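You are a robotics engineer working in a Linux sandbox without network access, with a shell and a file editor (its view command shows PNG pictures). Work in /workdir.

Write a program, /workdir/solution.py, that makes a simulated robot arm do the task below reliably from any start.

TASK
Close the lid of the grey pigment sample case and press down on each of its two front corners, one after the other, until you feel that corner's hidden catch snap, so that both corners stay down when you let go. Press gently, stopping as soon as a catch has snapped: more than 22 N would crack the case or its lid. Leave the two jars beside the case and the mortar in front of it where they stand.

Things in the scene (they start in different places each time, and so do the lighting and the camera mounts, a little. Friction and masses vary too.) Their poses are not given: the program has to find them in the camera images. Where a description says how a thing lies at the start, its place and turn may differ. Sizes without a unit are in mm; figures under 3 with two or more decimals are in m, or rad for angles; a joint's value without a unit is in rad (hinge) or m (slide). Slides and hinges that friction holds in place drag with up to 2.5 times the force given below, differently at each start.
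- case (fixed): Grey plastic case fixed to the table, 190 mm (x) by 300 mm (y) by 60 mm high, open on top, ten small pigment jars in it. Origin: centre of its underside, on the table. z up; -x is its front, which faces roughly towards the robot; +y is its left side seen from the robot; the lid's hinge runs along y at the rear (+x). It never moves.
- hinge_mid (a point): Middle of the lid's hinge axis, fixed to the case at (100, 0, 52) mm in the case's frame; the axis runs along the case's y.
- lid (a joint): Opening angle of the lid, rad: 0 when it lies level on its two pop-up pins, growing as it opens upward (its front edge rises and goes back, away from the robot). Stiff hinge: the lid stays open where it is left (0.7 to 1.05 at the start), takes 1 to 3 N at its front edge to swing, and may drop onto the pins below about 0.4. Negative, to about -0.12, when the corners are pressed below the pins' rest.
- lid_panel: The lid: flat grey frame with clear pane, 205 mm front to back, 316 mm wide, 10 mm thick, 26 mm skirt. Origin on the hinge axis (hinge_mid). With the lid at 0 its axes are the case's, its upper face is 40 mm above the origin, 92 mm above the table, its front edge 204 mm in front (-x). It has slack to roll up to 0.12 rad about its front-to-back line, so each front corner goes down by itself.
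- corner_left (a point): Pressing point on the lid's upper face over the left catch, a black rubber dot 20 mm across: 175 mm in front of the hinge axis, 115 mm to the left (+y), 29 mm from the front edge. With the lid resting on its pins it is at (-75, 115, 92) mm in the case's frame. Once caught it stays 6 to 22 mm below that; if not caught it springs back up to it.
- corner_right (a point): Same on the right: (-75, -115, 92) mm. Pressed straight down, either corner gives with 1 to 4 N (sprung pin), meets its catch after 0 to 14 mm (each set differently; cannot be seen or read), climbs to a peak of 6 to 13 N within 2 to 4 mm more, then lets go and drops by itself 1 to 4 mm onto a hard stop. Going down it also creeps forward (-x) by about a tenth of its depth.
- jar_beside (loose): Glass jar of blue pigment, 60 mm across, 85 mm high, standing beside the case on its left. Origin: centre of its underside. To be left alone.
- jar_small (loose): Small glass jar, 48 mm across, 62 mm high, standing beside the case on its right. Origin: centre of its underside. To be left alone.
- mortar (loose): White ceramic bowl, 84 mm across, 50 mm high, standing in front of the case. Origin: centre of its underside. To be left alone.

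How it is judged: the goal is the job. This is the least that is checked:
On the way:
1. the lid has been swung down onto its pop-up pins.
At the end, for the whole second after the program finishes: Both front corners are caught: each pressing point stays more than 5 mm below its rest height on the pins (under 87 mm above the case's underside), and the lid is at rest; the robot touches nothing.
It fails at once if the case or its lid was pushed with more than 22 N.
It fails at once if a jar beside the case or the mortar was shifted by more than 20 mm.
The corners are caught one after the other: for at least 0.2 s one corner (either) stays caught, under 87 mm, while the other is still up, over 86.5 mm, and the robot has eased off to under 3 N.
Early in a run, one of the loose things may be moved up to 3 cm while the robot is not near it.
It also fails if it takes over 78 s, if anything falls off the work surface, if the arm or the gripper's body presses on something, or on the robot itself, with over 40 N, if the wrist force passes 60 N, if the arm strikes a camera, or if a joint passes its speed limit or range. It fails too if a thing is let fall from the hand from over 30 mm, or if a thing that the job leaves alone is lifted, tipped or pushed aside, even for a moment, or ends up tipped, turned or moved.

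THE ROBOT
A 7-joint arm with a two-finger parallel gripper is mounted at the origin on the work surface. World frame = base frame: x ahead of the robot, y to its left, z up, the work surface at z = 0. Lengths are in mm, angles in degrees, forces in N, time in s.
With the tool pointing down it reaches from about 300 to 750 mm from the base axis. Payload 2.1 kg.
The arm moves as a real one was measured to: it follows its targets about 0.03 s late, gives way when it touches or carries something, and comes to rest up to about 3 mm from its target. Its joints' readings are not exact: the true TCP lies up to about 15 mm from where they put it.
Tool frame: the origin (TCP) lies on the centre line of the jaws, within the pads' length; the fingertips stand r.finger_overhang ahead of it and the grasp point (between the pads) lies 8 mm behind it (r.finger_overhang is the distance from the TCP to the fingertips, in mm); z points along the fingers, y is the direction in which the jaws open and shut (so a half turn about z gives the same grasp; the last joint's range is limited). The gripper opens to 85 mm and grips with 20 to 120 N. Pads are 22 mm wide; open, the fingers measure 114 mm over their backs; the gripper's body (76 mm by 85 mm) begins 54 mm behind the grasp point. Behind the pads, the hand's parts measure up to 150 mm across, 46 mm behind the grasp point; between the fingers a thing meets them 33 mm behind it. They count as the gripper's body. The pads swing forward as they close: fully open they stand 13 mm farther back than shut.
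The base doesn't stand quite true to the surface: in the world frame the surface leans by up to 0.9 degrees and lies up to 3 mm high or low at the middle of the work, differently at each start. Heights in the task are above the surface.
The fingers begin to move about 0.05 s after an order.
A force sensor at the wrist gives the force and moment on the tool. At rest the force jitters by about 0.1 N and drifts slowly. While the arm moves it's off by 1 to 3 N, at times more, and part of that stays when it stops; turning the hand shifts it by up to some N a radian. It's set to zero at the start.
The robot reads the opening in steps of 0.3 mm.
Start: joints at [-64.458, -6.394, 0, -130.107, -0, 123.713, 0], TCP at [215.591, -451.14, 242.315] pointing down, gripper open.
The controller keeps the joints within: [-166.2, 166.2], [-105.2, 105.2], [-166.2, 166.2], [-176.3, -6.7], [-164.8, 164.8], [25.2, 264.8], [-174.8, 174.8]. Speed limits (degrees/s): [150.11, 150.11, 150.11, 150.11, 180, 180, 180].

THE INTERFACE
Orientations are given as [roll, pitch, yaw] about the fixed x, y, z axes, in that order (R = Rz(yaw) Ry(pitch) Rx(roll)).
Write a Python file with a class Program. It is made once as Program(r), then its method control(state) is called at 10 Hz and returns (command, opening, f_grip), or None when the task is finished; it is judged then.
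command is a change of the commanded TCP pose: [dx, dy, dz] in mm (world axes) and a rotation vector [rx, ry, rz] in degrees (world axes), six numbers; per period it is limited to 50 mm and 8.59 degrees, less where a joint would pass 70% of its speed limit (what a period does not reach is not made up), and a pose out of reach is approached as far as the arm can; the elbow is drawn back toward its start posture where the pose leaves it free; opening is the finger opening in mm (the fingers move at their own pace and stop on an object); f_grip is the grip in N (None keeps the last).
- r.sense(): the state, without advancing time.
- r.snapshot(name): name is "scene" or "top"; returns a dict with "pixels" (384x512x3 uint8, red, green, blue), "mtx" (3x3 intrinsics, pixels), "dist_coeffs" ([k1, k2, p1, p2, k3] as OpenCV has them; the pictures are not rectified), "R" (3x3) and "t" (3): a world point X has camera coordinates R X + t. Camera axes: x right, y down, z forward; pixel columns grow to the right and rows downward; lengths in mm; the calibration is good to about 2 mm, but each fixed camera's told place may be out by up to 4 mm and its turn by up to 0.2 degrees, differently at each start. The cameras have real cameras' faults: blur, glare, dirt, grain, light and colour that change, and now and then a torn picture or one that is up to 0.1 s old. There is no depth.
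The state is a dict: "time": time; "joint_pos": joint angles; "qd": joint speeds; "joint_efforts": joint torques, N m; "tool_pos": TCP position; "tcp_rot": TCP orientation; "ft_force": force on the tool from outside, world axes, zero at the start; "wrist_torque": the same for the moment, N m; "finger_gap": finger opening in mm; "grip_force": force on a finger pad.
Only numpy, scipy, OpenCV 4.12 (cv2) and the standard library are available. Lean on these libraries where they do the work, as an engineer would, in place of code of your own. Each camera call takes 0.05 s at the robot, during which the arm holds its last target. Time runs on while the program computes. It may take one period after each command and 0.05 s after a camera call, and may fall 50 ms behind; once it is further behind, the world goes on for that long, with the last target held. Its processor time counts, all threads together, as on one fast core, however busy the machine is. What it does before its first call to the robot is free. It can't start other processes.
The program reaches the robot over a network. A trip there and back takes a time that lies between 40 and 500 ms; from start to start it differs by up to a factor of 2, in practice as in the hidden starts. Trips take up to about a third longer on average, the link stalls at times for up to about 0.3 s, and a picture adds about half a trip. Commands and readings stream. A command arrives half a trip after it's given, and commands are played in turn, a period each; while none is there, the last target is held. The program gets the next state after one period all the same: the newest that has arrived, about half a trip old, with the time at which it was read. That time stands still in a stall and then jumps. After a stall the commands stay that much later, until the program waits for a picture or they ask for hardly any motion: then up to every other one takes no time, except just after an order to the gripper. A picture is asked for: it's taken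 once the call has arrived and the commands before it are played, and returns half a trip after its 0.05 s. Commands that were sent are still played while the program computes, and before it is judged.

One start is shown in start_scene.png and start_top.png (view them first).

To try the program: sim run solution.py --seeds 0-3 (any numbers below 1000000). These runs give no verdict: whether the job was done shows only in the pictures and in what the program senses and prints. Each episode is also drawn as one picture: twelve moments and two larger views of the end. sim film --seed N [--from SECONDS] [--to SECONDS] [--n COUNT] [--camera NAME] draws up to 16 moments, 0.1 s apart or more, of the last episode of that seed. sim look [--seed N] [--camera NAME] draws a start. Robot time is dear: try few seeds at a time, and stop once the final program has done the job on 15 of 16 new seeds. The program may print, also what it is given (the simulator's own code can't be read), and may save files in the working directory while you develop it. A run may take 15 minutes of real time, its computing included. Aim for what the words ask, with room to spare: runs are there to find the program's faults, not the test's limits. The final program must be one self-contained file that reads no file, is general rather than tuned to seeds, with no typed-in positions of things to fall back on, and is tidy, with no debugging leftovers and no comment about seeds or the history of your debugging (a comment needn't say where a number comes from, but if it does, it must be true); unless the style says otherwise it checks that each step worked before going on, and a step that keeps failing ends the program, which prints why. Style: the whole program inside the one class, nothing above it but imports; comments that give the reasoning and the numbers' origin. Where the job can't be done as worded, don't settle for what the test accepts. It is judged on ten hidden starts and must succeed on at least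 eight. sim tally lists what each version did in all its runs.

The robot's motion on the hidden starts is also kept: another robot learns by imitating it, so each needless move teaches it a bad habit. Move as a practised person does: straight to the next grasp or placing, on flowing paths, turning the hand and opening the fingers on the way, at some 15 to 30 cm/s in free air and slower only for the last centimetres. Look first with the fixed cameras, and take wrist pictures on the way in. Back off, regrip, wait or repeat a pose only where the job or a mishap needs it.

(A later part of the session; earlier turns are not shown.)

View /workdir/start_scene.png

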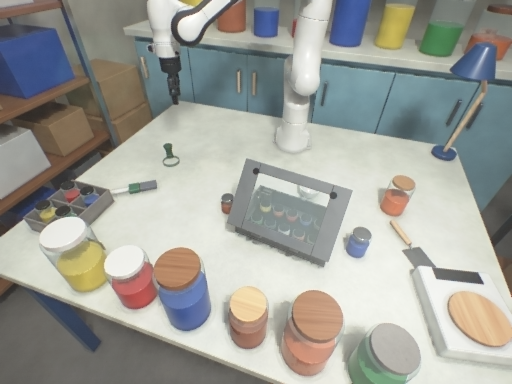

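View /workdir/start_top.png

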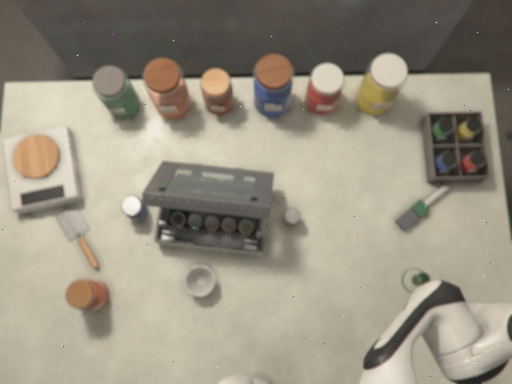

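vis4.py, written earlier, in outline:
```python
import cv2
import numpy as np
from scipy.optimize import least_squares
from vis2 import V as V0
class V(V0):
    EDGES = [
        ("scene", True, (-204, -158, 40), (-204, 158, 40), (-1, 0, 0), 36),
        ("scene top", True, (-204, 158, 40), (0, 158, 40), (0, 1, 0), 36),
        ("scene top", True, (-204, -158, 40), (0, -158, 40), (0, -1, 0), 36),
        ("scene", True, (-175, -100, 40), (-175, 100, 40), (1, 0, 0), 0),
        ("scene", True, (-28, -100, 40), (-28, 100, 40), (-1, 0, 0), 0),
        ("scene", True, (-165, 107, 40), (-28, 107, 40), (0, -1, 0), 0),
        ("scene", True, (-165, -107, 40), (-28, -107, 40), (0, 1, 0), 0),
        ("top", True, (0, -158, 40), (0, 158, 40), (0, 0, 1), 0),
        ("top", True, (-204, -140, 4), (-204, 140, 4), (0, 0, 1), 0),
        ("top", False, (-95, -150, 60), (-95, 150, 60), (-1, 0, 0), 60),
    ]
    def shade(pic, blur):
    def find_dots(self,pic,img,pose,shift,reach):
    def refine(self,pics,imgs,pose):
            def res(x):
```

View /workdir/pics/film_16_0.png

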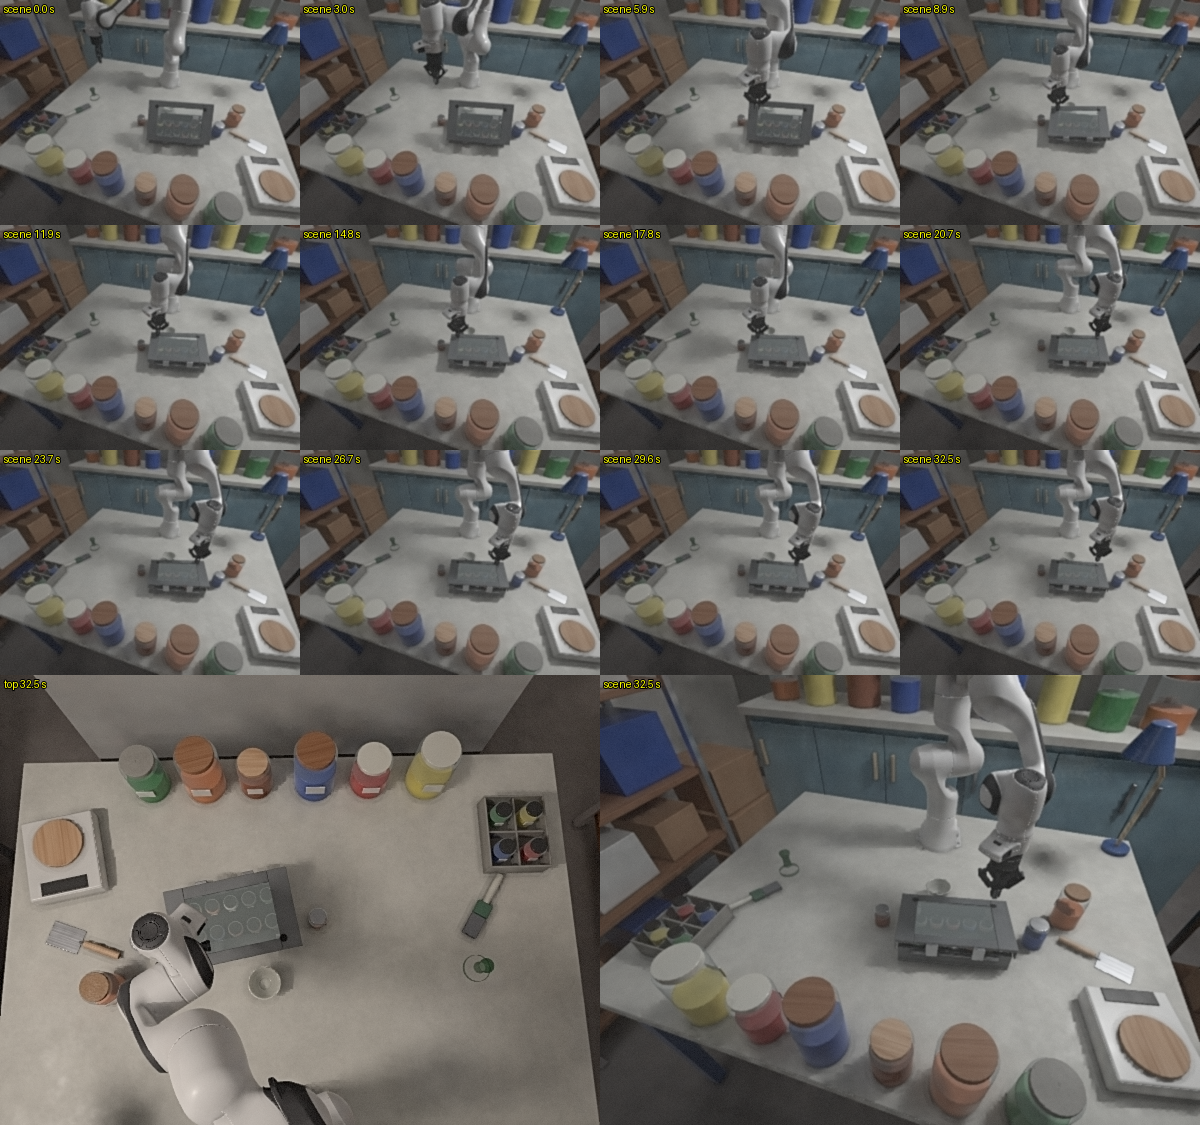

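```bash
cd /workdir; cat > tipv.py <<'E'
import pickle,glob,sys,numpy as np,cv2
from vis4 import V
v=V();rows=[]
for f in sorted(glob.glob('data/e_*'))[-2:]:
  log,pics,pose=pickle.load(open(f,'rb'))
  for n in ('scene','top'):
    row=[]
    for ph,st,pp in pics[1:6]:
        p=pp[n]; tip=st['tool_pos']-[0,0,11]; u=v.project(p,tip); c=u.astype(int)-[0,8]
        im=cv2.resize(p['pixels'][c[1]-32:c[1]+32,c[0]-32:c[0]+32,::-1],None,fx=6,fy=6,interpolation=cv2.INTER_CUBIC)
        im=(255*(im/255.)**.7).astype(np.uint8)
        cv2.circle(im,tuple(((u-c+32.5)*6).astype(int)),2,(0,0,255),-1)
        for q in v.project(p,v.to_world(np.r_[pose[:3],0 if ph!='fly' else pose[3]],v.DOTS)): cv2.circle(im,tuple(((q-c+32.5)*6).astype(int)),2,(0,255,0),-1)
        row.append(im)
    rows.append(np.hstack(row))
cv2.imwrite('z.png',np.vstack(rows))
E
python3 tipv.py
```

View /workdir/z.png

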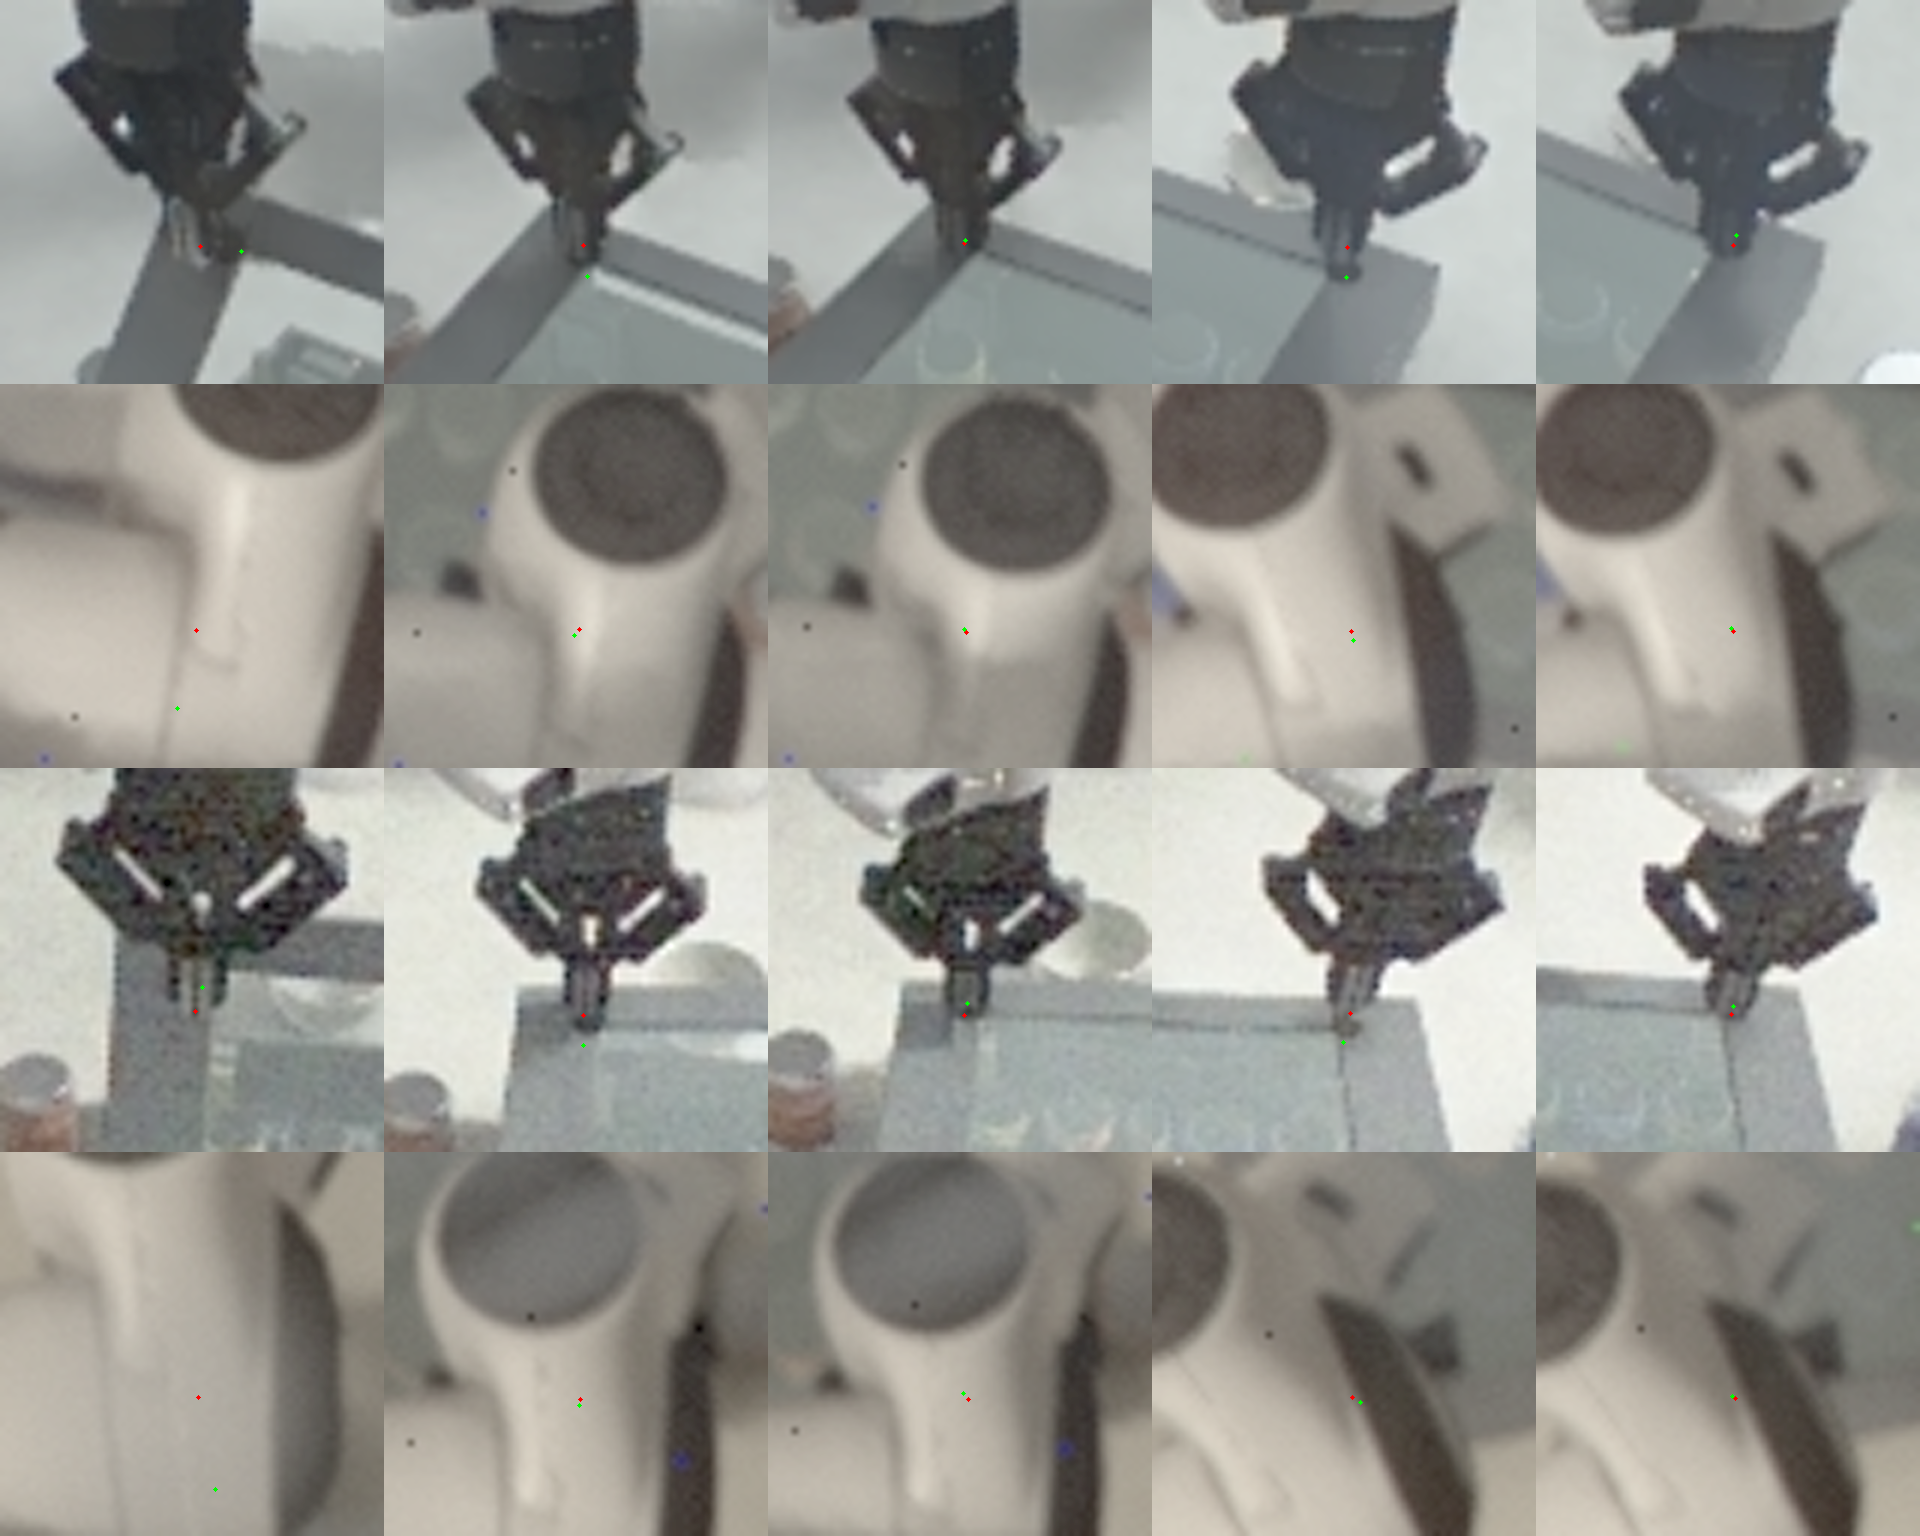

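```bash
cd /workdir; cat > tq.py <<'E'
import pickle,glob,sys,numpy as np
from scipy.spatial.transform import Rotation as Ro
np.set_printoptions(suppress=True,linewidth=200,precision=1,floatmode='fixed')
for f in sorted(glob.glob('data/e_*'))[-2:]:
  log,pics,pose=pickle.load(open(f,'rb')); R=Ro.from_euler('z',-pose[2]).as_matrix()
  for i,(ph,st,c) in enumerate(log):
    if ph=='hover': f0,m0=st['ft_force'],st['wrist_torque']
    if ph[:4] in('pres','hold'):
        F=R@(st['ft_force']-f0);M=R@(st['wrist_torque']-m0)*1000
        if F[2]>7: print(i,ph,F,M,[np.array([(-M[1]-L*F[0])/F[2],(M[0]-L*F[1])/F[2]]) for L in (11,170)],st['tcp_rot'])
E
python3 tq.py
```

```text
122 press-115 [-2.8 -0.7  7.2] [-197.1  728.8   -1.6] [array([-97.1, -26.3]), array([-35.9, -10.4])] [179.9   0.1 -14.5]
123 press-115 [-3.3 -0.9  8.8] [-199.2  859.5   -6.4] [array([-93.4, -21.4]), array([-33.6,  -4.5])] [179.9   0.1 -14.5]
124 press-115 [-3.5 -0.7  9.8] [-194.4  923.6    1.6] [array([-90.1, -19.0]), array([-34.0,  -7.7])] [179.9   0.1 -14.5]
125 press-115 [-3.1 -1.2  9.9] [-314.4  856.9    5.2] [array([-82.8, -30.3]), array([-32.4, -10.8])] [179.9   0.1 -14.5]
126 press-115 [-4.0 -1.0 12.1] [-289.7 1090.3    4.9] [array([-86.6, -23.1]), array([-34.0,  -9.8])] [179.9   0.1 -14.5]
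127 press-115 [-4.0 -1.1 12.6] [-305.5 1114.8   10.3] [array([-85.1, -23.3]), array([-35.1, -10.1])] [179.9   0.1 -14.5]
128 press-115 [-4.0 -1.5 13.0] [-450.5 1096.8   10.9] [array([-80.9, -33.3]), array([-32.1, -14.8])] [179.9   0.1 -14.5]
130 hold [-9.8 -2.3 20.1] [-686.7 2803.3   26.0] [array([-133.9,  -32.9]), array([-56.7, -14.7])] [179.9   0.1 -14.5]
131 hold [-3.5 -1.2  8.0] [-317.0  928.2    4.2] [array([-111.8,  -38.2]), array([-42.7, -15.1])] [179.9   0.2 -14.5]
132 hold [-3.6 -0.8  8.0] [-225.4  948.3   -3.2] [array([-113.1,  -26.9]), array([-41.3, -10.9])] [179.9   0.2 -14.5]
133 hold [-3.5 -0.7  8.0] [-210.4  952.5   -1.9] [array([-114.0,  -25.2]), array([-45.0, -10.9])] [179.9   0.2 -14.5]
224 press115 [-2.2 -0.5  8.4] [-152.1  597.4   -4.8] [array([-68.4, -17.5]), array([-26.9,  -8.0])] [179.9   0.0 -14.5]
225 press115 [-2.1 -0.3  8.8] [-168.1  595.2   -9.4] [array([-65.4, -18.8]), array([-28.2, -12.7])] [179.9   0.0 -14.5]
226 press115 [-2.7 -0.5 10.2] [-214.2  715.3   -6.8] [array([-67.5, -20.6]), array([-25.2, -13.3])] [179.9  -0.0 -14.5]
227 press115 [-2.7 -0.5 10.2] [-231.1  685.3  -16.1] [array([-64.1, -22.1]), array([-21.7, -14.3])] [179.9  -0.0 -14.5]
228 press115 [-3.5 -1.0 12.7] [-325.8  919.6   -7.8] [array([-69.6, -24.9]), array([-25.4, -12.6])] [179.9  -0.0 -14.5]
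229 press115 [-3.4 -0.9 13.4] [-312.9  903.6   -6.1] [array([-64.8, -22.6]), array([-24.2, -11.7])] [179.9  -0.0 -14.5]
230 press115 [-3.5 -0.8 13.7] [-267.3  897.5  -12.5] [array([-62.6, -18.8]), array([-21.9,  -9.3])] [179.9  -0.0 -14.5]
231 press115 [-2.9 -0.5 12.6] [-160.1  796.1   -5.4] [array([-60.5, -12.2]), array([-23.5,  -5.6])] [179.9  -0.0 -14.5]
233 press115 [-4.4 -1.4 10.7] [-536.4 1200.7   -5.9] [array([-108.1,  -48.8]), array([-43.2, -27.6])] [179.9  -0.0 -14.5]
234 press115 [-2.9 -0.3  9.4] [-109.3  754.6   -9.5] [array([-76.6, -11.2]), array([-26.9,  -5.4])] [179.9   0.0 -14.5]
235 press115 [-2.8 -0.2  9.8] [-86.8 732.8  -2.4] [array([-71.8,  -8.6]), array([-26.7,  -5.2])] [179.9   0.0 -14.5]
236 press115 [-3.2 -0.4 11.2] [-149.4  826.6  -22.7] [array([-71.0, -13.0]), array([-26.0,  -6.7])] [179.9   0.0 -14.5]
237 press115 [-3.4 -0.5 12.4] [-203.6  913.5  -16.5] [array([-70.7, -15.9]), array([-27.5,  -9.0])] [179.9   0.0 -14.5]
238 press115 [-3.7 -0.7 13.6] [-248.5 1004.3  -10.5] [array([-71.0, -17.8]), array([-27.3,  -9.9])] [179.9   0.0 -14.5]
239 press115 [-4.1 -0.8 14.7] [-289.1 1093.1  -11.4] [array([-71.3, -19.1]), array([-27.4, -10.7])] [179.9   0.0 -14.5]
240 hold [-4.4 -1.0 16.0] [-347.3 1181.7  -16.0] [array([-70.9, -21.0]), array([-27.0, -11.2])] [179.9   0.0 -14.5]
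241 hold [-4.6 -1.1 16.7] [-384.6 1247.1   -7.5] [array([-71.7, -22.3]), array([-27.8, -11.5])] [179.9  -0.0 -14.5]
242 hold [-4.6 -1.1 16.8] [-374.2 1239.7  -22.8] [array([-71.0, -21.6]), array([-27.8, -11.4])] [179.9  -0.0 -14.5]
243 hold [-4.6 -1.1 16.8] [-384.6 1251.5  -12.9] [array([-71.6, -22.2]), array([-27.7, -11.8])] [179.9  -0.0 -14.5]
143 press-115 [-3.9 -0.2  7.5] [ -18.9 1087.0   22.7] [array([-138.3,   -2.2]), array([-55.7,   1.7])] [-179.9    0.2   11.2]
144 press-115 [-4.3 -0.4  8.6] [ -18.3 1161.3   16.9] [array([-129.8,   -1.6]), array([-50.7,   5.3])] [-179.9    0.2   11.2]
145 press-115 [-4.4 -0.2  9.3] [  -3.1 1233.9    5.5] [array([-127.4,   -0.2]), array([-52.4,   2.4])] [-179.9    0.2   11.2]
146 press-115 [-4.9 -0.6 10.3] [ -41.4 1317.6   14.6] [array([-122.2,   -3.4]), array([-46.1,   5.9])] [-179.9    0.2   11.1]
147 press-115 [-3.2 -0.8  7.6] [-93.5 965.7  27.7] [array([-123.1,  -11.2]), array([-55.6,   6.3])] [-179.9    0.2   11.1]
149 press-115 [-5.8  0.2  8.8] [  65.9 1567.4   26.8] [array([-170.9,    7.2]), array([-66.2,   2.7])] [-179.9    0.2   11.2]
150 press-115 [-5.3  0.3  9.1] [  42.9 1464.6   32.8] [array([-154.7,    4.4]), array([-61.3,  -0.3])] [-179.9    0.2   11.2]
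151 press-115 [-5.1  0.1  9.2] [  26.6 1367.6   27.5] [array([-142.0,    2.7]), array([-53.8,   0.5])] [-179.9    0.2   11.2]
152 press-115 [-4.9  0.1  9.6] [  15.0 1344.0   30.6] [array([-134.6,    1.5]), array([-52.9,   0.1])] [-179.9    0.2   11.2]
153 press-115 [-5.4  0.1 11.4] [  38.0 1484.7   30.8] [array([-125.0,    3.2]), array([-49.1,   1.5])] [-179.9    0.2   11.2]
154 press-115 [-6.0  0.2 12.8] [  69.8 1626.0   26.6] [array([-121.7,    5.3]), array([-47.2,   2.8])] [-179.9    0.2   11.2]
155 press-115 [-6.4  0.2 13.5] [  85.4 1693.4   30.0] [array([-120.0,    6.2]), array([-45.1,   3.9])] [-179.9    0.2   11.2]
156 hold [-6.8  0.5 15.5] [ 125.2 1867.5   29.8] [array([-115.9,    7.8]), array([-46.1,   3.0])] [-179.9    0.2   11.2]
157 hold [-7.2  0.5 16.7] [ 150.9 1991.7   23.1] [array([-114.3,    8.7]), array([-45.6,   4.4])] [-179.9    0.2   11.2]
158 hold [-7.3  0.5 16.6] [ 138.3 1984.5   44.1] [array([-114.5,    7.9]), array([-45.1,   2.7])] [-179.9    0.2   11.2]
159 hold [-7.2  0.5 16.7] [ 142.3 1995.5   32.5] [array([-115.0,    8.2]), array([-46.1,   3.1])] [-179.9    0.2   11.2]
255 press115 [-2.5 -0.2  7.5] [ 95.2 640.5  -4.6] [array([-81.8,  13.0]), array([-29.4,  17.3])] [-179.9    0.1   11.2]
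256 press115 [-2.5 -0.2  7.5] [ 95.2 640.5  -4.6] [array([-81.8,  13.0]), array([-29.4,  17.3])] [-179.9    0.1   11.2]
257 press115 [-3.5 -0.4 11.4] [ 34.9 968.7  11.4] [array([-81.7,   3.5]), array([-32.2,   9.8])] [-179.9    0.1   11.2]
258 press115 [-3.4 -0.3 11.9] [ -9.8 968.5   1.8] [array([-78.4,  -0.5]), array([-32.9,   4.0])] [-179.9    0.0   11.2]
259 press115 [-3.6 -0.3 12.6] [  10.1 1018.0    5.8] [array([-77.8,   1.1]), array([-31.8,   5.4])] [-179.9    0.0   11.2]
260 press115 [-4.1 -0.5 14.0] [ -32.1 1140.2   -2.9] [array([-78.1,  -1.9]), array([-32.2,   3.5])] [-179.9    0.0   11.2]
261 hold [-4.6 -0.6 15.9] [ -70.9 1285.9    5.5] [array([-77.7,  -4.1]), array([-32.0,   1.7])] [-179.9    0.0   11.2]
262 hold [-4.7 -0.5 16.3] [ -49.9 1292.0    6.2] [array([-76.3,  -2.7]), array([-30.8,   1.8])] [-179.9    0.0   11.2]
263 hold [-5.1 -0.6 17.4] [ -90.1 1388.6    7.1] [array([-76.4,  -4.8]), array([-30.4,   0.4])] [-179.9    0.0   11.2]
264 hold [-4.4 -0.1 15.9] [  89.6 1160.2   11.6] [array([-70.0,   5.7]), array([-26.2,   6.3])] [-179.9    0.0   11.2]
```

```bash
cd /workdir; cat > solution.py <<'E'
import cv2
import numpy as np
from scipy.interpolate import BPoly
from scipy.optimize import least_squares


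class Program:
    """Swing the case's lid shut with the closed fingertips, then snap its two catches.

    The lid is found once, in both fixed cameras. One curve carries the hand behind the
    lid's right corner (the one nearer the start) and on round the hinge, straight into
    the first press; a low hop leads to the second. The presses go by feel, because the
    TCP's height is only known to 15 mm and each catch sits at its own depth.

    A "pose" is (x, y, yaw) of the case followed by the lid's angle. Units: mm, rad, N, s.
    """

    class Failure(Exception):
        """A step did not work; the message says why."""

    # ---- The case, from the task's description.
    HINGE_X, HINGE_Z = 100.0, 52.0
    DOTS = np.array([(-175.0, -115.0, 40.0), (-175.0, 115.0, 40.0)])  # lid frame: right, left
    DEEPEST = 22.0      # a caught corner lies at most this far below its rest
    CATCH_SPAN = 14.0   # a catch is met 0 to 14 mm below the rest
    # Straight edges to look for: cameras, on the lid (else on the case), the two ends, the
    # way to the brighter side, and the height of the wall that hangs below the edge. The
    # window's edges (x = -175 and -28, y = +-107) were measured in rectified pictures.
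    EDGES = [
        ("scene", True, (-204, -158, 40), (-204, 158, 40), (-1, 0, 0), 36),
        ("scene top", True, (-204, 158, 40), (0, 158, 40), (0, 1, 0), 36),
        ("scene top", True, (-204, -158, 40), (0, -158, 40), (0, -1, 0), 36),
        ("scene", True, (-175, -100, 40), (-175, 100, 40), (1, 0, 0), 0),
        ("scene", True, (-28, -100, 40), (-28, 100, 40), (-1, 0, 0), 0),
        ("scene", True, (-165, 107, 40), (-28, 107, 40), (0, -1, 0), 0),
        ("scene", True, (-165, -107, 40), (-28, -107, 40), (0, 1, 0), 0),
        ("top", True, (0, -158, 40), (0, 158, 40), (0, 0, 1), 0),
        ("top", True, (-204, -140, 4), (-204, 140, 4), (0, 0, 1), 0),
        ("top", False, (-95, -150, 60), (-95, 150, 60), (-1, 0, 0), 60),
    ]

    # ---- Motion.
    PERIOD = 0.1
    FREE_SPEED, SWING_SPEED, FEEL_SPEED = 280.0, 140.0, 15.0
    ACCELERATION = 600.0
    HEIGHT_DOUBT = 18.0  # 15 mm for the TCP and 3 mm for the table
    HALF_TIP = 11.0      # the pads are 22 mm wide
    # A pressed corner slopes down forwards and outwards, so the fingertips bear on their
    # rear inner corner. This offset (forwards, outwards) puts that corner on the dot.
    TIP_OFFSET = np.array([8.0, 6.0])

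    # ---- Forces.
    STIFFNESS = 2.2     # N/mm, the arm's measured give when it presses downwards
    TOUCH = 1.2         # clear of the sensor's noise in slow motion
    CATCH_FORCE = 4.5   # more than a pin gives (4 N), less than the weakest catch (6 N)
    SNAP_DROP = 2.0     # fall from the peak that is more than noise and stick-slip
    PRESS_LIMIT = 18.5  # with the commands still under way this stays below 22 N
    BUMP = 10.0         # more than the stiffest hinge takes (2.5 x 3 N)
    TRIES = 3

    def __init__(self, r):
        self.r = r
        self.state = r.sense()
        self.fresh = True
        self.target = np.array(self.state["tool_pos"], float)
        self.yaw = np.radians(self.state["tcp_rot"][2])
        self.forces = []
        self.tare = np.zeros(3)
        self.pose = None
        self.steps = self.job()

    def control(self, state):
        self.fresh = state["time"] > self.state["time"]  # the clock stands still in a stall
        self.state = state
        if self.fresh:
            self.forces.append(np.array(state["ft_force"]))
        try:
            return next(self.steps, None)
        except self.Failure as why:
            print("Stopped:", why)
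            return None

    # ------------------------------------------------------------------ the job

    def job(self):
        self.pose = self.locate()
        yield from self.swing_lid()
        catch_height = yield from self.latch(-1, "right")
        yield from self.hop_to_left(catch_height)
        yield from self.latch(1, "left")
        yield from self.rise(50.0)
        print("Lid closed, both corners caught.")

    def swing_lid(self):
        """Fly over the lid's front edge, hook in behind it and carry it down."""
        opened = self.pose[3]
        # Start 0.2 rad (35 mm) behind the lid, more than the camera's and the arm's errors
        # together, and stop at the greatest height at which a catch could be met.
        angles = np.linspace(opened + 0.2, self.HEIGHT_DOUBT / -self.DOTS[0, 0], 80)
        arc = np.array([self.tcp_on_lid(angle, -1) for angle in angles])
        behind = (arc[0] - arc[1]) / np.linalg.norm(arc[0] - arc[1])
        halfway = (self.target + arc[0]) / 2
        halfway[2] = max(self.target[2], arc[0, 2] + 70)
        flight = self.bezier(self.target, halfway, arc[0] + 60 * behind + (0, 0, 60),
                             arc[0] + 40 * behind, arc[0])[:-1]
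        speeds = np.r_[np.full(len(flight), self.FREE_SPEED), np.full(len(arc), self.SWING_SPEED)]
        yield from self.follow(np.vstack([flight, arc]), speeds, self.FEEL_SPEED,
                               free_until=len(flight), yaw=self.pose[2])

    def hop_to_left(self, catch_height):
        """Arch over the lid and come down just above where the left catch could be."""
        start, end = self.target, self.tcp_on_lid(0.0, 1)
        # The right catch shows the lid's height to within the catches' span; 6 mm more
        # allows for the table's lean and the arm's error changing along the way.
        end[2] = catch_height + self.CATCH_SPAN + 6
        top = end[2] + 35
        path = self.bezier(start, (*start[:2], top), (*end[:2], top), end)
        yield from self.follow(path, self.FREE_SPEED, self.FEEL_SPEED, free_until=len(path) - 3)

    def latch(self, side, name):
        """Press the corner below the hand until it stays down; return its catch's height."""
        for attempt in range(1, self.TRIES + 1):
            catch_height, peak = yield from self.press()
            held_height = yield from self.ease_off()
            # An uncaught corner follows the finger back up to where its catch was met; a
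            # caught one stays at least 3 mm lower, less 1 mm by which the fingers relax.
            if catch_height is not None and catch_height - held_height > 1.2:
                print(f"{name} corner snapped at {peak:.1f} N and stays "
                      f"{catch_height - held_height:.1f} mm below where its catch was met")
                return catch_height
            why = "no lid under the fingers" if catch_height is None else "it came back up"
            print(f"{name} corner, try {attempt}: {why} (peak {peak:.1f} N)")
            if attempt < self.TRIES:
                # After a miss aim further in; otherwise further out, for more leverage.
                shift = -12.0 if catch_height is None else 4.0
                start = self.target
                end = start + self.case_axes() @ (-shift, side * shift, 0)
                end[2] = (self.tcp_on_lid(0.0, side)[2] + self.HEIGHT_DOUBT
                          if catch_height is None else catch_height + 8)
                path = self.bezier(start, (*start[:2], end[2]), (*start[:2], end[2]), end)
                yield from self.follow(path, self.SWING_SPEED, 0.0)
        yield from self.rise(60.0)
        raise self.Failure(f"the {name} corner did not catch in {self.TRIES} tries: {why}")

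    def press(self):
        """Go down until the catch snaps, the force limit is reached or no lid is there.

        Returns the TCP's height where the catch was met (None if never) and the peak force.
        """
        floor = self.tcp_on_lid(0.0, 1)[2] - self.DEEPEST - self.HEIGHT_DOUBT
        forwards = -self.case_axes()[:, 0]
        catch_height, peak = None, 0.0
        height = self.state["tool_pos"][2]
        while True:
            if not self.fresh:  # never press blind
                yield self.move_to(self.target)
                continue
            force, fall = self.load()[2], height - self.state["tool_pos"][2]
            height = self.state["tool_pos"][2]
            # At the snap the force collapses and the sprung arm jumps after the lid. A
            # reading may also fall on the landing, where only the jump shows.
            if catch_height is not None and (force < peak - self.SNAP_DROP or fall > 2.5):
                break
            if force > self.CATCH_FORCE and catch_height is None:
                catch_height = height
            peak = max(peak, force)
            if np.linalg.norm(self.load()) > self.PRESS_LIMIT or height < floor:
                break
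            # Two or three commands are always under way, so slow down as the force grows.
            step = np.interp(force, (0.6, 1.5, 6.0, 12.0, self.PRESS_LIMIT),
                             (self.FEEL_SPEED, 11.0, 7.0, 4.5, 1.5)) * self.PERIOD
            # After a stall more are queued: keep the target within 5 mm (11 N) of what
            # the force already accounts for.
            lead = height - self.target[2] - max(force, 0.0) / self.STIFFNESS
            step = np.clip(5.0 - lead, 0.15, step)
            # The corner creeps forwards by a tenth of its depth, and under load the arm
            # bends outwards; going forwards too keeps the push square on the lid.
            creep = 0.3 if force > self.CATCH_FORCE else 0.15 if force > self.TOUCH else 0.0
            yield self.move_to(self.target + step * (creep * forwards - (0, 0, 1)))
        return catch_height, peak

    def ease_off(self):
        """Unload the corner; return the greatest height at which it still pushed back."""
        held_height = self.state["tool_pos"][2]
        start = self.target[2]
        # The commands under way still go down, so the first readings decide nothing.
        sent = 0
        while sent < 3 or (self.load()[2] > self.TOUCH and self.target[2] < start + 15):
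            yield self.move_to(self.target + (0, 0, 1.8 * self.fresh))
            sent += self.fresh
            height = self.state["tool_pos"][2]
            held_height = height if self.load()[2] > self.TOUCH else min(height, held_height)
        return held_height

    # ------------------------------------------------------------------ motion

    def load(self):
        return self.state["ft_force"] - self.tare

    def case_axes(self):
        return cv2.Rodrigues(np.array([0.0, 0.0, self.pose[2]]))[0]

    def tcp_on_lid(self, angle, side):
        """TCP, fingers down, with the tips on a corner (side -1: right) of the lid at angle."""
        # On a steep lid the tips' front edge does the pushing and is kept on the dot, well
        # inside the lid's rim; as the lid levels out they move to their pressing place.
        steep = np.clip(angle / 0.7, 0.0, 1.0)
        forwards, outwards = self.TIP_OFFSET * (1 - steep)
        spot = self.DOTS[int(side > 0)] + (-forwards, side * outwards, 0)
        tip = self.to_world((*self.pose[:3], angle), spot)[0]
        return tip + self.case_axes() @ (self.HALF_TIP * steep, 0, self.r.finger_overhang)

    def move_to(self, position, yaw=None):
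        """One period's command, with the fingers shut to make one blunt tip."""
        turn = 0.0 if yaw is None else yaw - self.yaw
        command = [*(position - self.target), 0.0, 0.0, np.degrees(turn)]
        self.target, self.yaw = np.array(position), self.yaw + turn
        return command, 0.0, 20.0

    @staticmethod
    def bezier(*points):
        return BPoly(np.array(points, float)[:, None], [0, 1])(np.linspace(0, 1, 120))

    def rise(self, height):
        yield from self.follow(self.bezier(self.target, self.target + (0, 0, height)),
                               self.SWING_SPEED, 0.0)

    def follow(self, path, speeds, end_speed, free_until=0, yaw=None):
        """Run along a path, as fast as the given speeds and the acceleration allow.

        Up to point free_until nothing is touched: the hand turns to yaw on that stretch, and
        the force sensor, which moving and turning shift, is zeroed anew at its end.
        """
        along = np.r_[0.0, np.cumsum(np.linalg.norm(np.diff(path, axis=0), axis=1))]
        bend = np.linalg.norm(np.gradient(np.gradient(path, along, axis=0), along, axis=0), axis=1)
        limit = np.minimum(np.square(speeds), self.ACCELERATION / (bend + 1e-9))
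        limit[0], limit[-1] = self.FEEL_SPEED ** 2, end_speed ** 2
        speed = np.sqrt((limit + 2 * self.ACCELERATION * abs(along[:, None] - along)).min(axis=1))
        times = np.r_[0.0, np.cumsum(2 * np.diff(along) / (speed[1:] + speed[:-1]))]
        first_yaw, free_time = self.yaw, times[free_until]
        for t in np.linspace(0, times[-1], int(np.ceil(times[-1] / self.PERIOD)) + 1)[1:]:
            if t <= free_time and self.forces:
                self.tare = np.median(self.forces[-7:], axis=0)
            elif free_until and np.linalg.norm(self.load()) > self.BUMP:
                yield from self.back_away()
            heading = None
            if yaw is not None:
                heading = first_yaw + (yaw - first_yaw) * np.sin(min(t / free_time, 1) * np.pi / 2) ** 2
            yield self.move_to(np.array([np.interp(t, times, axis) for axis in path.T]), heading)

    def back_away(self):
        load = self.load()
        yield self.move_to(self.state["tool_pos"] + 10 * load / np.linalg.norm(load))
        raise self.Failure(f"met {np.linalg.norm(load):.0f} N where the way should be free")

    # ------------------------------------------------------------------ vision

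    def locate(self):
        """Fit the case's pose and the lid's angle to both fixed cameras at once.

        Either camera alone confuses the lid's distance with its angle.
        """
        for _ in range(self.TRIES + 2):
            pictures = {name: self.r.snapshot(name) for name in ("scene", "top")}
            pose, support = self.fit(pictures)
            # Sound fits find over half of the model in each view; a torn picture does not.
            if support.min() > 0.45 and support.mean() > 0.6 and 0.55 < pose[3] < 1.2:
                print(f"case at ({pose[0]:.0f}, {pose[1]:.0f}) mm, turned {pose[2]:.2f} rad, "
                      f"lid open {pose[3]:.2f} rad")
                return pose
        raise self.Failure(f"the open lid was not found (share of its edges seen: {support.round(2)})")

    def fit(self, pictures):
        rough = self.search(pictures)
        images = {name: self.shade(picture, 0.8) for name, picture in pictures.items()}
        # The lid's parallel edges can be mistaken for each other, so try several angles.
        fits = [self.refine(pictures, images, (*rough[:3], angle)) for angle in (0.73, 0.87, 1.01)]
        return max(fits, key=lambda fit: fit[1].sum())

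    def search(self, pictures):
        """Best pose on a grid over the arm's reach, scored by contrast across the edges."""
        axes = (np.arange(380, 721, 16), np.arange(-352, 353, 16),
                np.radians(np.arange(-30, 31, 6)), (0.72, 0.82, 0.92, 1.02))
        grid = np.stack(np.meshgrid(*axes), axis=-1).reshape(-1, 4).astype(np.float32)
        score = np.zeros(len(grid))
        for name, picture in pictures.items():
            image = self.shade(picture, 2.0)
            points, _, brighter, on_lid = self.edge_points(name, picture, 70)
            light, dark = (self.sample(image, self.project(picture, self.to_world(
                grid, points + offset * brighter, on_lid))) for offset in (14, -14))
            score += np.tanh((light - dark) / 0.25).mean(axis=1)
            best = np.argsort(-score)[:4000]  # the next camera only judges the likely ones
            grid, score = grid[best], score[best]
        return grid[0].astype(float)

    def refine(self, pictures, images, pose):
        """Match edges and dots in a shrinking range; return the pose and each view's support.

        Each picture may also shift a little, as the cameras' told places are out by a few
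        mm, which is about a pixel.
        """
        x = np.r_[pose, np.zeros(4)]
        for reach in (7.0, 4.0, 2.5):
            matches = [self.match(name, pictures[name], images[name], x[:4], shift, reach)
                       for name, shift in zip(pictures, x[4:].reshape(2, 2))]

            def misses(x):
                return [((self.project(picture, self.to_world(x[:4], points, on_lid))
                          + shift - seen) * normals).sum(axis=1)
                        for picture, shift, (points, on_lid, normals, seen, _)
                        in zip(pictures.values(), x[4:].reshape(2, 2), matches)]

            x = least_squares(lambda x: np.r_[np.concatenate(misses(x)), x[4:]], x, loss="cauchy",
                              f_scale=0.7, x_scale=(3, 3, 0.015, 0.015, 1, 1, 1, 1), max_nfev=10).x
        support = [(abs(miss) < 1).sum() / match[-1] for miss, match in zip(misses(x), matches)]
        return x[:4], np.array(support)

    def match(self, name, picture, image, pose, shift, reach):
        """Find the model's edge points and dots within reach pixels of where pose puts them.

        Returns the found points, which of them are on the lid, the image directions in
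        which they count, their pixels, and how many were sought.
        """
        points, tangents, brighter, on_lid = self.edge_points(name, picture, 14, pose)
        here, onward, across = (self.project(picture, self.to_world(pose, p, on_lid)) + shift
                                for p in (points, points + tangents, points + brighter))
        normals = (onward - here)[:, ::-1] * (1, -1)
        normals *= (np.sign((normals * (across - here)).sum(axis=1))
                    / np.linalg.norm(normals, axis=1))[:, None]
        offsets = np.arange(-reach, reach + 0.1, 0.25)
        lines = here[:, None] + offsets[:, None] * normals[:, None]
        rise = (self.sample(image, lines + 0.75 * normals[:, None])
                - self.sample(image, lines - 0.75 * normals[:, None]))
        best = rise.argmax(axis=1)
        found = (rise.max(axis=1) > 0.02) & (best > 0) & (best < len(offsets) - 1)
        rows = [np.c_[points, on_lid, normals, lines[np.arange(len(best)), best]][found]]

        # A dot is a spot darker than a ring round it. It cannot be mistaken for anything
        # nearby, so it weighs as much as four edge points in each image direction.
        turn = np.arange(8) * np.pi / 4
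        ring = np.vstack([np.zeros(3), 17 * np.c_[np.cos(turn), np.sin(turn), np.zeros(8)]])
        window = np.stack(np.meshgrid(offsets, offsets), axis=-1).reshape(-1, 1, 2)
        for dot in self.DOTS:
            pixels = self.project(picture, self.to_world(pose, dot + ring)) + shift + window
            shades = self.sample(image, pixels)
            contrast = 1 - shades[:, 0] / (np.sort(shades[:, 1:], axis=1)[:, :3].mean(axis=1) + 1e-6)
            if contrast.max() > 0.12:  # glare can wash a dot out
                rows += 4 * [[(*dot, 1, *axis, *pixels[contrast.argmax(), 0]) for axis in np.eye(2)]]
        rows = np.vstack(rows)
        return rows[:, :3], rows[:, 3] > 0, rows[:, 4:6], rows[:, 6:], len(points) + 16

    def edge_points(self, name, picture, spacing, pose=None):
        """Points along a camera's edges, with tangents, ways to the brighter side, on-lid flags."""
        rows = []
        for cameras, on_lid, *vectors, wall in self.EDGES:
            if name not in cameras:
                continue
            a, b, brighter = np.array(vectors, float)
            if pose is not None:
                # Where the camera sees the wall, the wall's lower rim makes the outline.
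                edge, outside = self.to_world(pose, [a, a + brighter], on_lid)
                if (outside - edge) @ (-picture["R"].T @ picture["t"] - edge) > 0:
                    a[2] -= wall
                    b[2] -= wall
            length = np.linalg.norm(b - a)
            count = int(length / spacing)
            rows += [(*(a + (b - a) * (i + 0.5) / count), *(b - a) / length, *brighter, on_lid)
                     for i in range(count)]
        rows = np.array(rows)
        return rows[:, :3], rows[:, 3:6], rows[:, 6:9], rows[:, 9] > 0

    def to_world(self, pose, points, on_lid=True):
        """Lid or case points in the world, for one pose or an array of poses."""
        x, y, yaw, angle = (np.asarray(pose)[..., i, None] for i in range(4))
        u, v, w = np.asarray(points, x.dtype).reshape(-1, 3).T
        c, s = np.cos(angle), np.sin(angle)
        u, w = (np.where(on_lid, self.HINGE_X + c * u + s * w, u),
                np.where(on_lid, self.HINGE_Z - s * u + c * w, w))
        c, s = np.cos(yaw), np.sin(yaw)
        return np.stack([x + c * u - s * v, y + s * u + c * v, w], axis=-1)

    @staticmethod
    def project(picture, points):
        """Pixels of world points. cv2.projectPoints also works out Jacobians, which is too
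        slow for the search's millions of points; these lenses only distort radially."""
        rotation, origin, matrix = (picture[key].astype(points.dtype) for key in ("R", "t", "mtx"))
        k1, k2, _, _, k3 = map(float, picture["dist_coeffs"])
        local = points @ rotation.T + origin
        ray = local[..., :2] / local[..., 2:]
        r2 = ray[..., :1] ** 2 + ray[..., 1:] ** 2
        return ray * (1 + r2 * (k1 + r2 * (k2 + r2 * k3))) * np.diag(matrix)[:2] + matrix[:2, 2]

    @staticmethod
    def shade(picture, blur):
        """Brightness relative to the surroundings, which takes out the lighting."""
        grey = cv2.cvtColor(picture["pixels"], cv2.COLOR_RGB2GRAY).astype(np.float32)
        return cv2.GaussianBlur(grey, (0, 0), blur) / (cv2.blur(grey, (61, 61)) + 8)

    @staticmethod
    def sample(image, pixels):
        """Interpolated values at rows of pixels, in batches within cv2.remap's size limit."""
        return np.vstack([cv2.remap(image, pixels[i:i + 30000].astype(np.float32), None,
                                    cv2.INTER_LINEAR, borderMode=cv2.BORDER_REPLICATE)
                          for i in range(0, len(pixels), 30000)])
E
cat > offl.py <<'E'
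import glob,pickle,time,numpy as np
from solution import Program
np.set_printoptions(suppress=True,linewidth=200,precision=2)
class R:
    finger_overhang=11.
    def __init__(s,st): s.st=st
    def sense(s): return s.st
for f in sorted(glob.glob('data/g_*')):
    d=pickle.load(open(f,'rb')); p=Program(R(d['state']))
    for j in (0,2):
        t=time.time(); pose,q=p.fit(dict(d['pics'][j:j+2])); print(pose,q,round(time.time()-t,2),end='  ')
    print()
# clearance of flight
from scipy.spatial import cKDTree
G=np.stack(np.meshgrid(np.arange(-204,2,5.),np.arange(-158,159,4.),[40,4]),-1).reshape(-1,3)
res=[]
for x in (440,620):
 for y in (-220,0,250):
  for yaw in (-.33,0,.33):
   for A in (.68,1.07):
    p=Program(R(d['state'])); p.pose=np.array([x,y,yaw,A]); T=[p.target]
    for c in p.swing_lid(): T.append(p.target)
    T=np.array(T); k=np.linalg.norm(T-p.tcp_on_lid(A+.2,-1),axis=1).argmin()
    L=cKDTree(p.to_world(p.pose,G)); ax=p.case_axes()
    hand=np.array([(a,b,-11) for a in(-11,11) for b in (-8,8)]+[(a,b,z) for a in (-18,18) for b,z in((-20,25),(20,25),(-65,54),(65,54))]+[(a,b,62) for a in(-42,42) for b in (-42,42)])@ax.T
    F=np.concatenate([np.linspace(T[i],T[i+1],5) for i in range(k-1)])
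    D=L.query(F[:,None]+hand)[0]; far=np.linalg.norm(F-T[k],axis=1)>30
    v=np.linalg.norm(np.diff(T,axis=0),axis=1)*10
    print(x,y,yaw,A,'clear %.0f %.0f'%(D.min(),D[far].min()),'reach %.0f zmax %.0f'%(np.hypot(*T[:,:2].T).max(),T[:,2].max()),len(T),k)
print(v.round()); print(T[::2])
E
OMP_NUM_THREADS=1 python3 offl.py
```

```text
[549.55  -4.25  -0.26   0.74] [0.82 0.9 ] 0.36  [544.78   2.82  -0.26   0.75] [0.87 0.87] 0.29  
[485.6  146.66   0.2    0.93] [0.92 0.92] 0.52  [483.48 146.84   0.2    0.93] [0.96 0.91] 0.38  
[594.04  23.19  -0.04   0.88] [0.96 0.82] 0.41  [603.37   5.72  -0.04   0.87] [0.93 0.83] 0.39  
[511.16 122.53  -0.11   0.83] [0.93 0.66] 0.38  [511.59 122.97  -0.11   0.83] [0.94 0.68] 0.37  
[565.89 129.97   0.01   0.96] [0.82 0.63] 0.38  [565.35 130.46   0.01   0.97] [0.82 0.66] 0.38  
[480.82   7.46   0.05   0.92] [0.7  0.77] 0.35  [480.82   7.96   0.05   0.92] [0.73 0.75] 0.3  
[513.35  25.38  -0.07   0.86] [0.91 0.76] 0.38  [512.88  24.97  -0.07   0.86] [0.92 0.76] 0.36  
[579.31 106.23  -0.15   0.72] [0.72 0.63] 0.47  [580.14 106.82  -0.16   0.71] [0.75 0.57] 0.37  
[576.04  93.44   0.04   0.79] [0.96 0.89] 0.36  [577.33  93.71   0.04   0.79] [0.96 0.87] 0.3  
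[454.29 232.17   0.17   0.76] [0.95 0.69] 0.33  [454.2  232.13   0.17   0.76] [0.95 0.76] 0.35  
[ 558.17 -157.15   -0.21    1.03] [0.74 0.95] 0.36  [ 557.66 -157.19   -0.22    1.03] [0.54 0.94] 0.38  
[ 489.09 -158.9     0.14    0.93] [0.88 0.66] 0.39  [ 482.73 -159.86    0.14    0.96] [0.88 0.79] 0.36  
[469.61 142.5   -0.19   0.96] [0.94 0.66] 0.37  [469.51 142.34  -0.19   0.96] [0.9  0.69] 0.51  
[517.91  41.98  -0.28   0.98] [0.85 0.9 ] 0.34  [518.15  41.37  -0.28   0.98] [0.86 0.93] 0.4  
440 -220 -0.33 0.68 clear 51 63 reach 571 zmax 283 29 16
440 -220 -0.33 1.07 clear 28 28 reach 636 zmax 289 36 18
440 -220 0 0.68 clear 54 60 reach 595 zmax 283 30 17
440 -220 0 1.07 clear 26 26 reach 652 zmax 289 38 20
440 -220 0.33 0.68 clear 50 59 reach 610 zmax 283 32 19
440 -220 0.33 1.07 clear 24 24 reach 656 zmax 289 39 21
440 0 -0.33 0.68 clear 53 68 reach 499 zmax 283 33 20
440 0 -0.33 1.07 clear 51 60 reach 539 zmax 289 39 21
440 0 0 0.68 clear 49 65 reach 505 zmax 283 35 22
440 0 0 1.07 clear 33 33 reach 571 zmax 289 41 23
440 0 0.33 0.68 clear 52 57 reach 532 zmax 283 36 23
440 0 0.33 1.07 clear 23 23 reach 593 zmax 289 43 25
440 250 -0.33 0.68 clear 54 69 reach 499 zmax 283 40 27
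440 250 -0.33 1.07 clear 49 65 reach 523 zmax 289 46 28
440 250 0 0.68 clear 50 64 reach 505 zmax 283 42 29
440 250 0 1.07 clear 49 51 reach 572 zmax 289 48 30
440 250 0.33 0.68 clear 51 58 reach 544 zmax 283 43 30
440 250 0.33 1.07 clear 25 25 reach 613 zmax 289 50 32
620 -220 -0.33 0.68 clear 49 59 reach 717 zmax 283 35 22
620 -220 -0.33 1.07 clear 24 24 reach 784 zmax 289 42 24
620 -220 0 0.68 clear 51 56 reach 747 zmax 283 36 23
620 -220 0 1.07 clear 21 21 reach 808 zmax 289 44 26
620 -220 0.33 0.68 clear 53 55 reach 768 zmax 283 37 24
620 -220 0.33 1.07 clear 20 20 reach 820 zmax 289 45 27
620 0 -0.33 0.68 clear 50 65 reach 640 zmax 283 38 25
620 0 -0.33 1.07 clear 41 41 reach 709 zmax 289 44 26
620 0 0 0.68 clear 52 56 reach 677 zmax 283 39 26
620 0 0 1.07 clear 21 21 reach 745 zmax 289 46 28
620 0 0.33 0.68 clear 50 53 reach 707 zmax 283 41 28
620 0 0.33 1.07 clear 19 19 reach 770 zmax 289 48 30
620 250 -0.33 0.68 clear 50 65 reach 638 zmax 283 44 31
620 250 -0.33 1.07 clear 48 60 reach 699 zmax 289 50 32
620 250 0 0.68 clear 51 62 reach 679 zmax 283 45 32
620 250 0 1.07 clear 35 35 reach 747 zmax 289 52 34
620 250 0.33 0.68 clear 49 51 reach 717 zmax 283 47 34
620 250 0.33 1.07 clear 17 17 reach 786 zmax 289 54 36
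[ 72.  77. 163. 220. 267. 277. 277. 277. 277. 277. 277. 277. 277. 277. 277. 277. 277. 277. 277. 277. 277. 277. 277. 277. 277. 277. 277. 277. 277. 277. 261. 205. 146.  87.  66. 108. 139. 139. 139.
 139. 139. 139. 139. 139. 139. 139. 139. 139. 139. 139. 138. 102.  45.]
[[ 215.32 -450.59  241.62]
 [ 224.87 -439.45  244.09]
 [ 249.61 -410.83  250.12]
 [ 285.07 -370.22  257.88]
 [ 321.47 -328.96  264.87]
 [ 358.12 -287.8   270.99]
 [ 394.99 -246.7   276.27]
 [ 432.03 -205.67  280.7 ]
 [ 469.22 -164.69  284.28]
 [ 506.53 -123.75  286.99]
 [ 543.92  -82.83  288.74]
 [ 581.35  -41.92  289.45]
 [ 618.76   -0.99  288.95]
 [ 656.06   40.    286.96]
 [ 693.07   81.11  282.97]
 [ 729.3   122.46  275.82]
 [ 757.6   157.7   264.45]
 [ 765.89  174.77  251.73]
 [ 752.51  173.82  242.44]
 [ 726.5   164.92  238.48]
 [ 701.38  156.32  230.57]
 [ 677.72  148.21  218.68]
 [ 655.84  140.47  203.54]
 [ 635.12  132.09  187.15]
 [ 616.71  124.51  167.89]
 [ 600.94  117.82  146.11]
 [ 589.7   112.86  125.51]]
```

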